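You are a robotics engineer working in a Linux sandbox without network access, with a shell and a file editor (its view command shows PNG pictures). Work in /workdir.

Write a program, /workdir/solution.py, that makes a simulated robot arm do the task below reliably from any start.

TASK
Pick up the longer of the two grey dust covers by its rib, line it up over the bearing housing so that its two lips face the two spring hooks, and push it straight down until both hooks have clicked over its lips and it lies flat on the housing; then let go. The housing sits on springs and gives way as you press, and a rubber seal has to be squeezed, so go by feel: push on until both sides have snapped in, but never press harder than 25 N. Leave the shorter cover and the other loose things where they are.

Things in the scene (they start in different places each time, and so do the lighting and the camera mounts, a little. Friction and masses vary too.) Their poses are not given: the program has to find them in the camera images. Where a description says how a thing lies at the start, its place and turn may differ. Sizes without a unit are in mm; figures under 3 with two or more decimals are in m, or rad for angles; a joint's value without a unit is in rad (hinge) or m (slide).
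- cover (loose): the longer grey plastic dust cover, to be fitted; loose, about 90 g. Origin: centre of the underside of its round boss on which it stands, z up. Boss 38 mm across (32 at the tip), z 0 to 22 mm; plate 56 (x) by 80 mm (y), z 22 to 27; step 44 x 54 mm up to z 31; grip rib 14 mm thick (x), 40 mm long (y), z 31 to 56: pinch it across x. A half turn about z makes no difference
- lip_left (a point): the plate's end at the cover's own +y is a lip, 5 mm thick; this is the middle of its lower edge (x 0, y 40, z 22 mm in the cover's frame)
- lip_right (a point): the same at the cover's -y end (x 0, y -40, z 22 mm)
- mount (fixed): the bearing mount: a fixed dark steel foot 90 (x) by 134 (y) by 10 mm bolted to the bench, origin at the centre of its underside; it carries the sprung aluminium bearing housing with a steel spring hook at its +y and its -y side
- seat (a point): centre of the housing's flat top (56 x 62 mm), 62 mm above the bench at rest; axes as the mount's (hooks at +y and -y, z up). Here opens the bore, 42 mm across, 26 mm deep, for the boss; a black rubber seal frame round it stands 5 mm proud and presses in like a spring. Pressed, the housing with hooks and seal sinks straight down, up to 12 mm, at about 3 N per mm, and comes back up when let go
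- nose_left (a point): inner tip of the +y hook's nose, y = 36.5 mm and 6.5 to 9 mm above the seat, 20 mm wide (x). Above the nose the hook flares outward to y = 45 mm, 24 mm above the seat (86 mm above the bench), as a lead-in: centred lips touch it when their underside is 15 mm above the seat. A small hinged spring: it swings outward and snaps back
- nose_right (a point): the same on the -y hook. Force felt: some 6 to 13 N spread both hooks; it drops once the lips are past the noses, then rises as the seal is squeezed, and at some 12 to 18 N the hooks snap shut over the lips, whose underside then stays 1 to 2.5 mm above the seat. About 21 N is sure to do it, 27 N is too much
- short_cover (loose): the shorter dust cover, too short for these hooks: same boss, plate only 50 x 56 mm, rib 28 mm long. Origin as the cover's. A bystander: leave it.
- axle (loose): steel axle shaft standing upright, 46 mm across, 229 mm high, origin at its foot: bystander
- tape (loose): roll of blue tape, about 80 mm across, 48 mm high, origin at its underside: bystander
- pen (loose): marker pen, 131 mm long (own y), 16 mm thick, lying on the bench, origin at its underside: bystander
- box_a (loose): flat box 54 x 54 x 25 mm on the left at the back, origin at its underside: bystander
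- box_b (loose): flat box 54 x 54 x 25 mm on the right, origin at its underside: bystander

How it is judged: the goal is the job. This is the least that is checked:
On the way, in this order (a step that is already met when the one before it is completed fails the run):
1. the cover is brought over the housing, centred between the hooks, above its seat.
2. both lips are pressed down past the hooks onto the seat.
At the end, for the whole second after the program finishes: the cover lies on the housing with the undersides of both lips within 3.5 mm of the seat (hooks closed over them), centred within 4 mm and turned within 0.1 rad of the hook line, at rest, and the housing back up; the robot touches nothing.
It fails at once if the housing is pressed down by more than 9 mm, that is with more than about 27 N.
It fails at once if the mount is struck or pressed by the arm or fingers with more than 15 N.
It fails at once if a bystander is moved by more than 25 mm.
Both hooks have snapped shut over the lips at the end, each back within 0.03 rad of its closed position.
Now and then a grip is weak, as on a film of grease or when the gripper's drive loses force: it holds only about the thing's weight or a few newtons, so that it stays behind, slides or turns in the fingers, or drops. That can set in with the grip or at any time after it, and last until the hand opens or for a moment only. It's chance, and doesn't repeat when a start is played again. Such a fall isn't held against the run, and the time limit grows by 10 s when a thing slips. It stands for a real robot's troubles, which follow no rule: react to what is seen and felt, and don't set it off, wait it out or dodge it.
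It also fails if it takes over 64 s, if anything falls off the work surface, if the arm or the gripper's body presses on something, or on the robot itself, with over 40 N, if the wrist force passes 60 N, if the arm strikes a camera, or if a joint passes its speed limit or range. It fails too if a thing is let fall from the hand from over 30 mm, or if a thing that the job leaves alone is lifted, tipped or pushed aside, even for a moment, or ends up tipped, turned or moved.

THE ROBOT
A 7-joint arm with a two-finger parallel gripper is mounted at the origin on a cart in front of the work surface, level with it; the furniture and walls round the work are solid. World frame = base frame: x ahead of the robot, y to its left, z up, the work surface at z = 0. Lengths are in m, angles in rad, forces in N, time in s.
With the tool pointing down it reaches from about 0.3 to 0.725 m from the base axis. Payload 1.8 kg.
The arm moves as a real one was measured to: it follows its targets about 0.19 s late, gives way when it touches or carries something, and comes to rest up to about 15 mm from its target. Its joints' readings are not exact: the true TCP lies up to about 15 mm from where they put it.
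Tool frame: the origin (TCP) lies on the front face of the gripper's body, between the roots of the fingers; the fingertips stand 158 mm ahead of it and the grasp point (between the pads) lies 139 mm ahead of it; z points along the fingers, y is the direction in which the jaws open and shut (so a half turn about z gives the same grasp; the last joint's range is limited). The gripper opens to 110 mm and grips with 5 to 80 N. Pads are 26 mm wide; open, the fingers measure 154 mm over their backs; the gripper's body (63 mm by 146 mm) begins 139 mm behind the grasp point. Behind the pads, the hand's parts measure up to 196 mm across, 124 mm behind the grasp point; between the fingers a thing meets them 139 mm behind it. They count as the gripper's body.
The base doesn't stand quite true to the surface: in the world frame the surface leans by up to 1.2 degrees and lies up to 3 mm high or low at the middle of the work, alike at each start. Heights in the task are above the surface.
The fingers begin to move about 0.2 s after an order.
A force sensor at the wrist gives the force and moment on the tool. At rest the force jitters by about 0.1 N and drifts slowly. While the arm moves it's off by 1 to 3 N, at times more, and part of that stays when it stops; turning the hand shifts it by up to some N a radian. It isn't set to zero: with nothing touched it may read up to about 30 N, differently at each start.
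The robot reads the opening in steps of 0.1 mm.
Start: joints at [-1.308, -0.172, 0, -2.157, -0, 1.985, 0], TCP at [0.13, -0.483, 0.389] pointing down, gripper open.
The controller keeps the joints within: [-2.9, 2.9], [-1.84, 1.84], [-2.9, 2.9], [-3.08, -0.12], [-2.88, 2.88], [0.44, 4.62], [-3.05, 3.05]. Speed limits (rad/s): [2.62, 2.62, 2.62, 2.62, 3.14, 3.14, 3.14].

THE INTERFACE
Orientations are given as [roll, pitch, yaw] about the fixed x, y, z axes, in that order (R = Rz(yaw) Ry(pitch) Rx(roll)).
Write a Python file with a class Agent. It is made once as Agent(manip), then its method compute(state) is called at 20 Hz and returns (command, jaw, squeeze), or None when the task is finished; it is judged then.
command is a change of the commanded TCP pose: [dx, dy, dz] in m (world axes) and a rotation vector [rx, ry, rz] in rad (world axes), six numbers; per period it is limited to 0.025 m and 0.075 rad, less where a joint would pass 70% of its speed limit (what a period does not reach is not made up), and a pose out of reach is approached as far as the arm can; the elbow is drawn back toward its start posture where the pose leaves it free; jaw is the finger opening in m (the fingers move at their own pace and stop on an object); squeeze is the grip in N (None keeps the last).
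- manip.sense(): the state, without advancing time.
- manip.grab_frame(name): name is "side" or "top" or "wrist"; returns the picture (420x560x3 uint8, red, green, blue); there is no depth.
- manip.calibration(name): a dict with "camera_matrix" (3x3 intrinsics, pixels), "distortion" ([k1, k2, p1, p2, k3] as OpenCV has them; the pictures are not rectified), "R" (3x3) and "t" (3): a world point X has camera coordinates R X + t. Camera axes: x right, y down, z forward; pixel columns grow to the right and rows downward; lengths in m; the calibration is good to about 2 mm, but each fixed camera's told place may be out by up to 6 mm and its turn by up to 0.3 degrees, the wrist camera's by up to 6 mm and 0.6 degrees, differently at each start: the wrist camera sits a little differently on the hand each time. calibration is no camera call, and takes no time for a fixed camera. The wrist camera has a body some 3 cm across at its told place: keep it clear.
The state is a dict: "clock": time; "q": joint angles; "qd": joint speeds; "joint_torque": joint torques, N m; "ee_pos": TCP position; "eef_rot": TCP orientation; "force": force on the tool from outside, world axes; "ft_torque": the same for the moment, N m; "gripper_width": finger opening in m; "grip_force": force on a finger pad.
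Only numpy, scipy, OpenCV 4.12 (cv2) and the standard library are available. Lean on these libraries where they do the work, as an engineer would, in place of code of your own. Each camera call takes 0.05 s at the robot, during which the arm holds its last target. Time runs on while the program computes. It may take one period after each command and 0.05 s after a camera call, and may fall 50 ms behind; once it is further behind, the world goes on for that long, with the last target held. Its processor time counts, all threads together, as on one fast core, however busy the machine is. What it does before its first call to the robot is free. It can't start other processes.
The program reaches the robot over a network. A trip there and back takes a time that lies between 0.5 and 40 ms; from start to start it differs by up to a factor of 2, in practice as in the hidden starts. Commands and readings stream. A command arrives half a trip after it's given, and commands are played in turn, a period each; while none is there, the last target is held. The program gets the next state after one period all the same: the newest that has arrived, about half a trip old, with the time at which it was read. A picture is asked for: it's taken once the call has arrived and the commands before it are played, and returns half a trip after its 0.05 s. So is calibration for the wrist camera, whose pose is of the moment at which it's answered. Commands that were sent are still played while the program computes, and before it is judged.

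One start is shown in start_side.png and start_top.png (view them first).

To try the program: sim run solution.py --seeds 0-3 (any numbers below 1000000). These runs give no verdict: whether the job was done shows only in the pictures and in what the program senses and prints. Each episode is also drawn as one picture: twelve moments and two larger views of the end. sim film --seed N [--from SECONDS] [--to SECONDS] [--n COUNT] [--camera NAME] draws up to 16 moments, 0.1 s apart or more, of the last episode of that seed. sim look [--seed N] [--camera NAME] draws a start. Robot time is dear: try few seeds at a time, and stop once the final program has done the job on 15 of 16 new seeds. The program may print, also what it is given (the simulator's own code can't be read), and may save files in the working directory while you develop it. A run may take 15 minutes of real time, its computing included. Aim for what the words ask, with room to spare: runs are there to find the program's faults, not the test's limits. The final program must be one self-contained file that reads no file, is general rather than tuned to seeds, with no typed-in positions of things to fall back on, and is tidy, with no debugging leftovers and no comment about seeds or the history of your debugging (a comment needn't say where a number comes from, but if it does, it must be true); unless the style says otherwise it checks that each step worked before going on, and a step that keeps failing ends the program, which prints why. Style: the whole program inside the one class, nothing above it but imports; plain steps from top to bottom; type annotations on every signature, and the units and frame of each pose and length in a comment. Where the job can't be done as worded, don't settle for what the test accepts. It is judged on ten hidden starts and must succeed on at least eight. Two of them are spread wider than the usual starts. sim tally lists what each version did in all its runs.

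View /workdir/start_side.png

View /workdir/start_top.png

```bash
cd /workdir; ls -la; sim --help; sim run --help; sim look --help; sim film --help; nproc; python3 -c "import cv2,scipy,numpy,sys;print(cv2.__version__,scipy.__version__,numpy.__version__,sys.version)"
```

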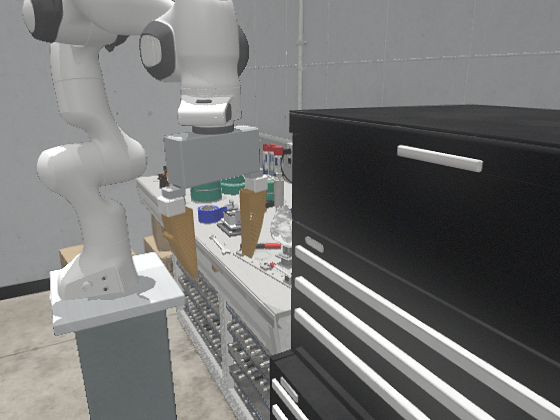

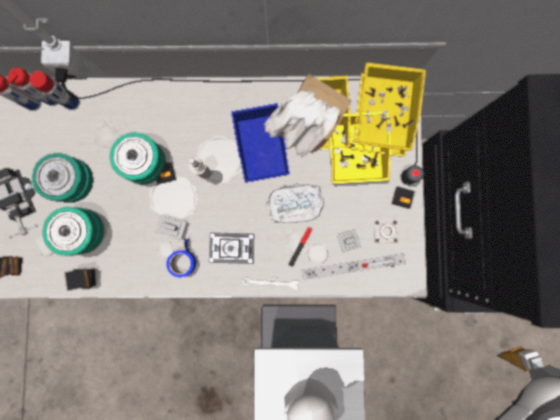

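```text
total 704
drwxr-xr-x  3 agent agent   4096 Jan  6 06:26 .
drwxr-xr-x 23 root  root    4096 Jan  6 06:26 ..
drwxr-xr-x  2 agent agent   4096 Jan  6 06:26 pics
-rw-r--r--  1 agent agent 362276 Jan  1  1970 start_side.png
-rw-r--r--  1 agent agent 340601 Jan  1  1970 start_top.png
usage: sim [-h] {run,look,film,tally} ...

positional arguments:
  {run,look,film,tally}

options:
  -h, --help            show this help message and exit
usage: sim run [-h] [--seeds SEEDS] [--film] program

positional arguments:
  program

options:
  -h, --help     show this help message and exit
  --seeds SEEDS
  --film
usage: sim look [-h] [--seed SEED] [--camera CAMERA]

options:
  -h, --help       show this help message and exit
  --seed SEED
  --camera CAMERA
usage: sim film [-h] [--seed SEED] [--from START] [--to STOP] [--n N]
                [--camera CAMERA]

options:
  -h, --help       show this help message and exit
  --seed SEED
  --from START
  --to STOP
  --n N
  --camera CAMERA
4
4.12.0 1.16.1 2.3.5 3.13.15 (main, Aug  5 2026, 12:25:43) [GCC 15.3.0]
```

```bash
cd /workdir; ls pics; for s in 0 1 2 3 4 5; do sim look --seed $s --camera top; done; sim look --seed 0 --camera wrist; ls pics; sim tally
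```

```text
picture: /workdir/pics/look_1.png
picture: /workdir/pics/look_2.png
picture: /workdir/pics/look_3.png
picture: /workdir/pics/look_4.png
picture: /workdir/pics/look_5.png
picture: /workdir/pics/look_6.png
picture: /workdir/pics/look_7.png
look_1.png
look_2.png
look_3.png
look_4.png
look_5.png
look_6.png
look_7.png
no runs yet
```

```bash
cd /workdir; python3 -c "
import cv2,numpy as np
im=[cv2.imread(f'pics/look_{i}.png') for i in range(1,8)]
print([i.shape for i in im])
c=[cv2.resize(i[130:330,110:450],None,fx=2.5,fy=2.5,interpolation=cv2.INTER_CUBIC) for i in im[:6]]
cv2.imwrite('m.png',np.vstack([np.hstack(c[i:i+2]) for i in (0,2,4)]))
"
```

View /workdir/m.png

View /workdir/pics/look_7.png

```text
[(420, 560, 3), (420, 560, 3), (420, 560, 3), (420, 560, 3), (420, 560, 3), (420, 560, 3), (420, 560, 3)]
```

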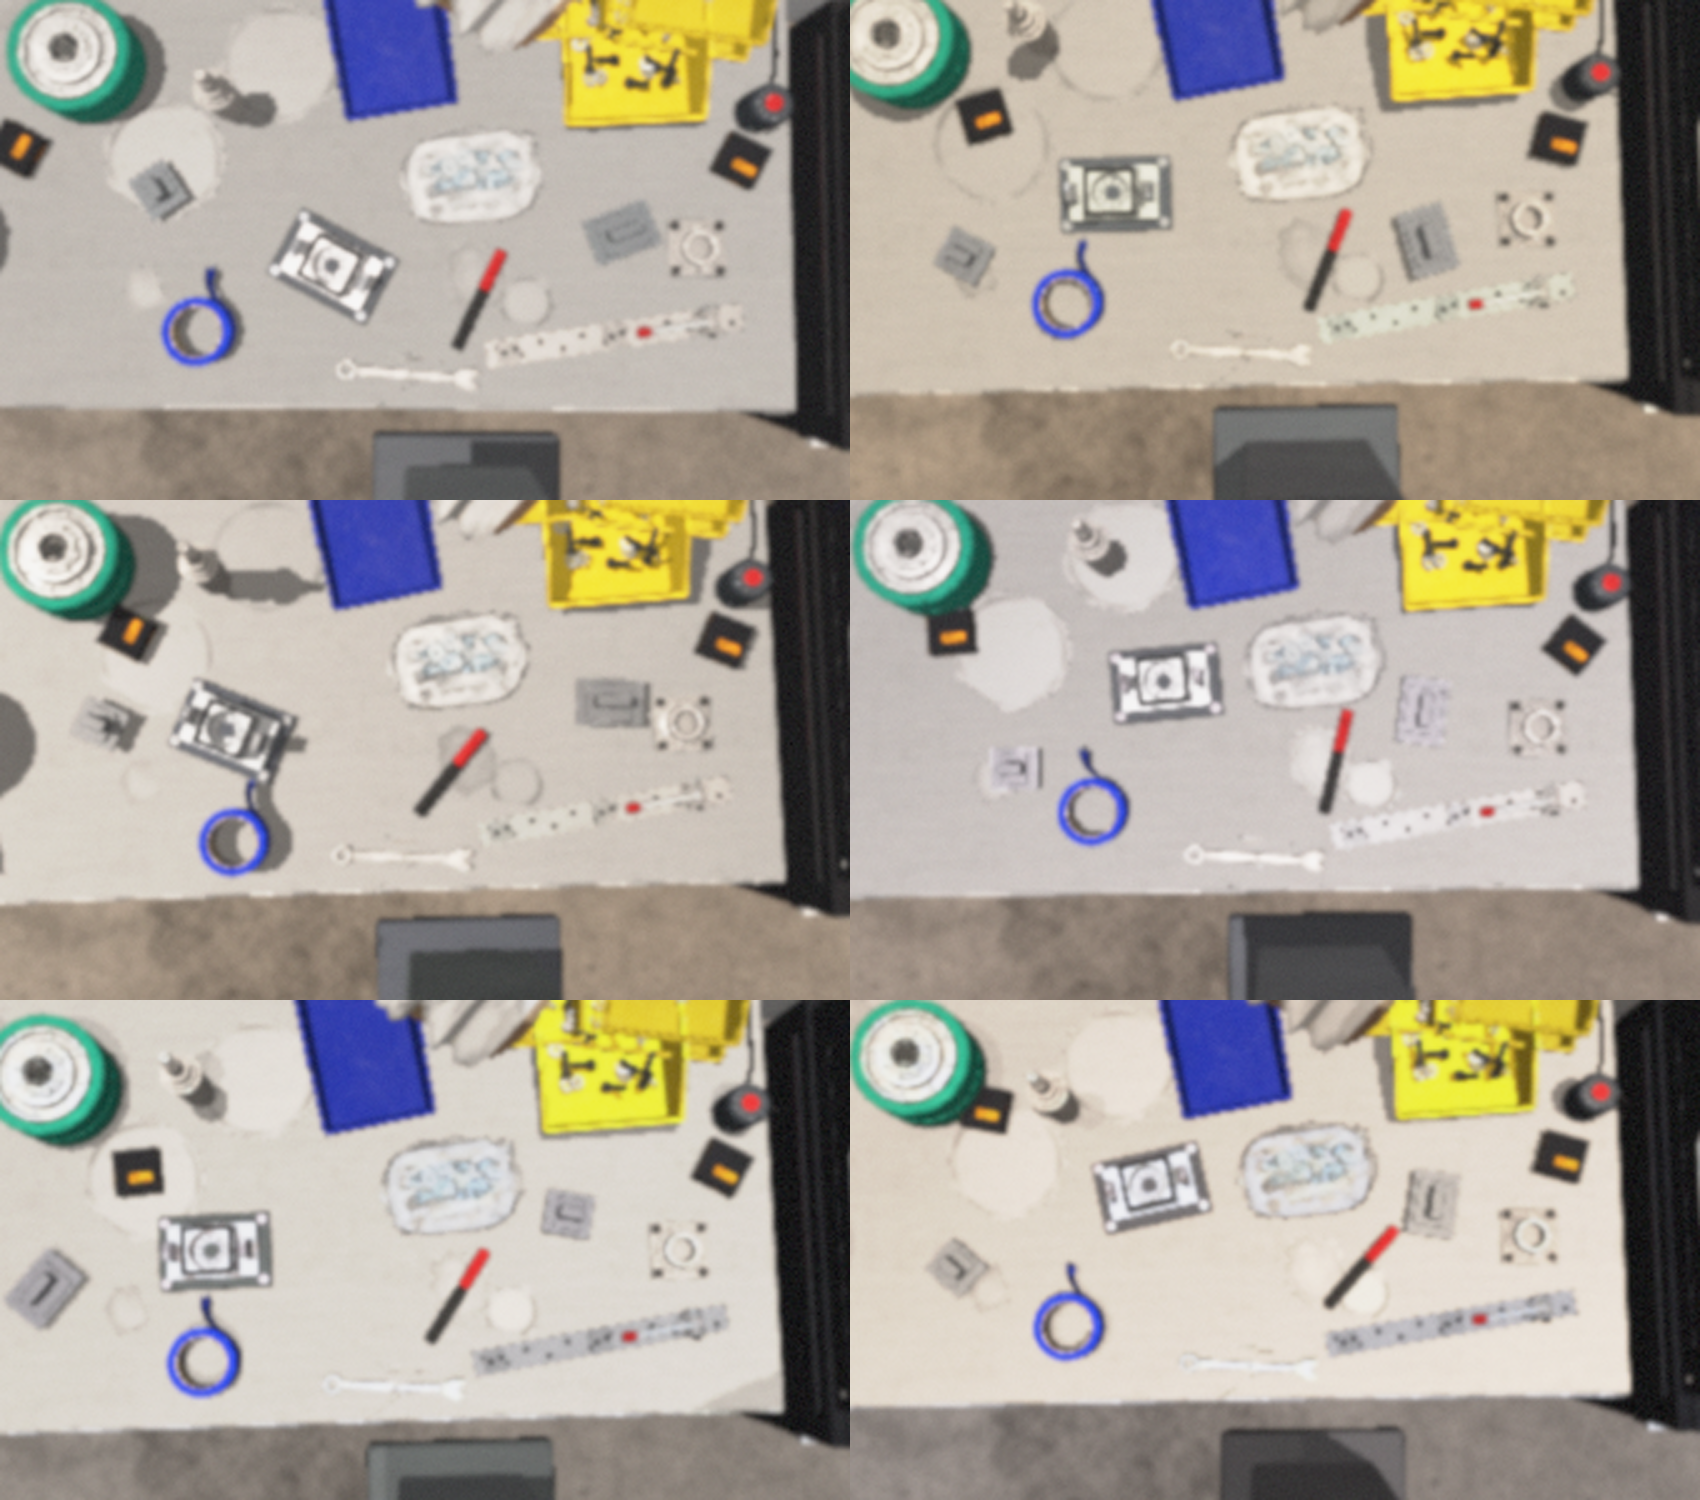

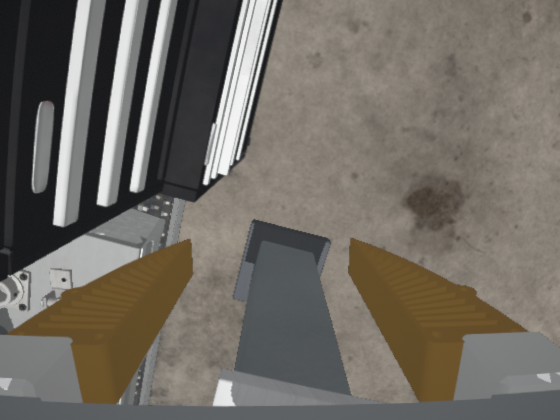

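```bash
cd /workdir; mkdir -p d; cat > p0.py <<'E'
import numpy as np, cv2, pickle,os
np.set_printoptions(precision=4,suppress=True)
class Agent:
    def __init__(s,m):
        s.m=m
        st=m.sense(); print(st, os.getcwd())
        for n in ("side","top","wrist"):
            c=m.calibration(n); print(n,c); R=np.array(c['R']);print('pos',-R.T@np.array(c['t']))
        pickle.dump((m.grab_frame('top'),m.calibration('top')),open('d/p0.pkl','wb'))
        print(m.sense())
    def compute(s,st): return None
E
sim run p0.py --seeds 0
```

```text
seed 0: ran (1.36 s)
  peaks (forces smoothed over 0.04 s; joint_speed as a share of its limit): {'wrist_N': 0.05, 'joint_speed': 0.0}
  printed:
    {'clock': 0.0, 'q': array([-1.308 , -0.1707,  0.    , -2.158 , -0.    ,  1.9852,  0.    ]), 'qd': array([-0.0009, -0.0007, -0.0009, -0.0001,  0.0006,  0.0013,  0.0001]), 'joint_torque': array([ -0.1089, -27.5875,  -0.3084,  25.2723,   0.7499,   2.6405,
             0.0191]), 'ee_pos': array([ 0.1298, -0.4826,  0.3878]), 'eef_rot': array([ 3.1416,  0.0021, -1.308 ]), 'force': array([  5.3782,  10.2371, -17.1408]), 'ft_torque': array([ 0.3327, -0.0112,  0.0952]), 'grip_force': 0.0, 'gripper_width': 0.110544} /workdir
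    side {'camera_matrix': array([[421.3372,   0.    , 281.4138],
           [  0.    , 421.3372, 211.182 ],
           [  0.    ,   0.    ,   1.    ]]), 'distortion': array([-0.0338,  0.    ,  0.    ,  0.    ,  0.    ]), 'R': array([[ 0.8681, -0.4963, -0.0129],
           [-0.1593, -0.2539, -0.954 ],
           [ 0.4702,  0.8302, -0.2994]]), 't': array([-0.4377,  0.1804,  1.1013])}
    pos [-0.1091 -1.0857  0.4962]
    top {'camera_matrix': array([[455.8086,   0.    , 274.6914],
           [  0.    , 455.8086, 203.5891],
           [  0.    ,   0.    ,   1.    ]]), 'distortion': array([0.0361, 0.    , 0.    , 0.    , 0.    ]), 'R': array([[ 0.0026, -1.    ,  0.0096],
           [-0.9953, -0.0035, -0.0966],
           [ 0.0967, -0.0093, -0.9953]]), 't': array([0.1061, 0.5729, 1.3346])}
    pos [0.4409 0.1205 1.3826]
    wrist {'camera_matrix': array([[331.1339,   0.    , 275.9056],
           [  0.    , 331.1339, 216.4925],
           [  0.    ,   0.    ,   1.    ]]), 'distortion': array([-0.0622,  0.    ,  0.    ,  0.    ,  0.    ]), 'R': array([[-0.9657, -0.2597,  0.0002],
           [-0.2524,  0.9387,  0.2348],
           [-0.0612,  0.2267, -0.972 ]]), 't': array([-0.0053,  0.4547,  0.5752])}
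    pos [ 0.1448 -0.5586  0.4523]
    {'clock': 0.0583, 'q': array([-1.308 , -0.1707, -0.    , -2.158 ,  0.    ,  1.9852,  0.    ]), 'qd': array([ 0.0003, -0.0003,  0.0007, -0.0002, -0.0006, -0.0007,  0.0003]), 'joint_torque': array([ -0.0986, -27.582 ,  -0.3124,  25.2742,   0.7562,   2.6418,
             0.0123]), 'ee_pos': array([ 0.1298, -0.4826,  0.3878]), 'eef_rot': array([-3.1416,  0.0021, -1.308 ]), 'force': array([  5.4432,  10.2464, -17.1264]), 'ft_torque': array([ 0.3352, -0.0114,  0.1046]), 'grip_force': 0.0, 'gripper_width': 0.110544}
1 run
```

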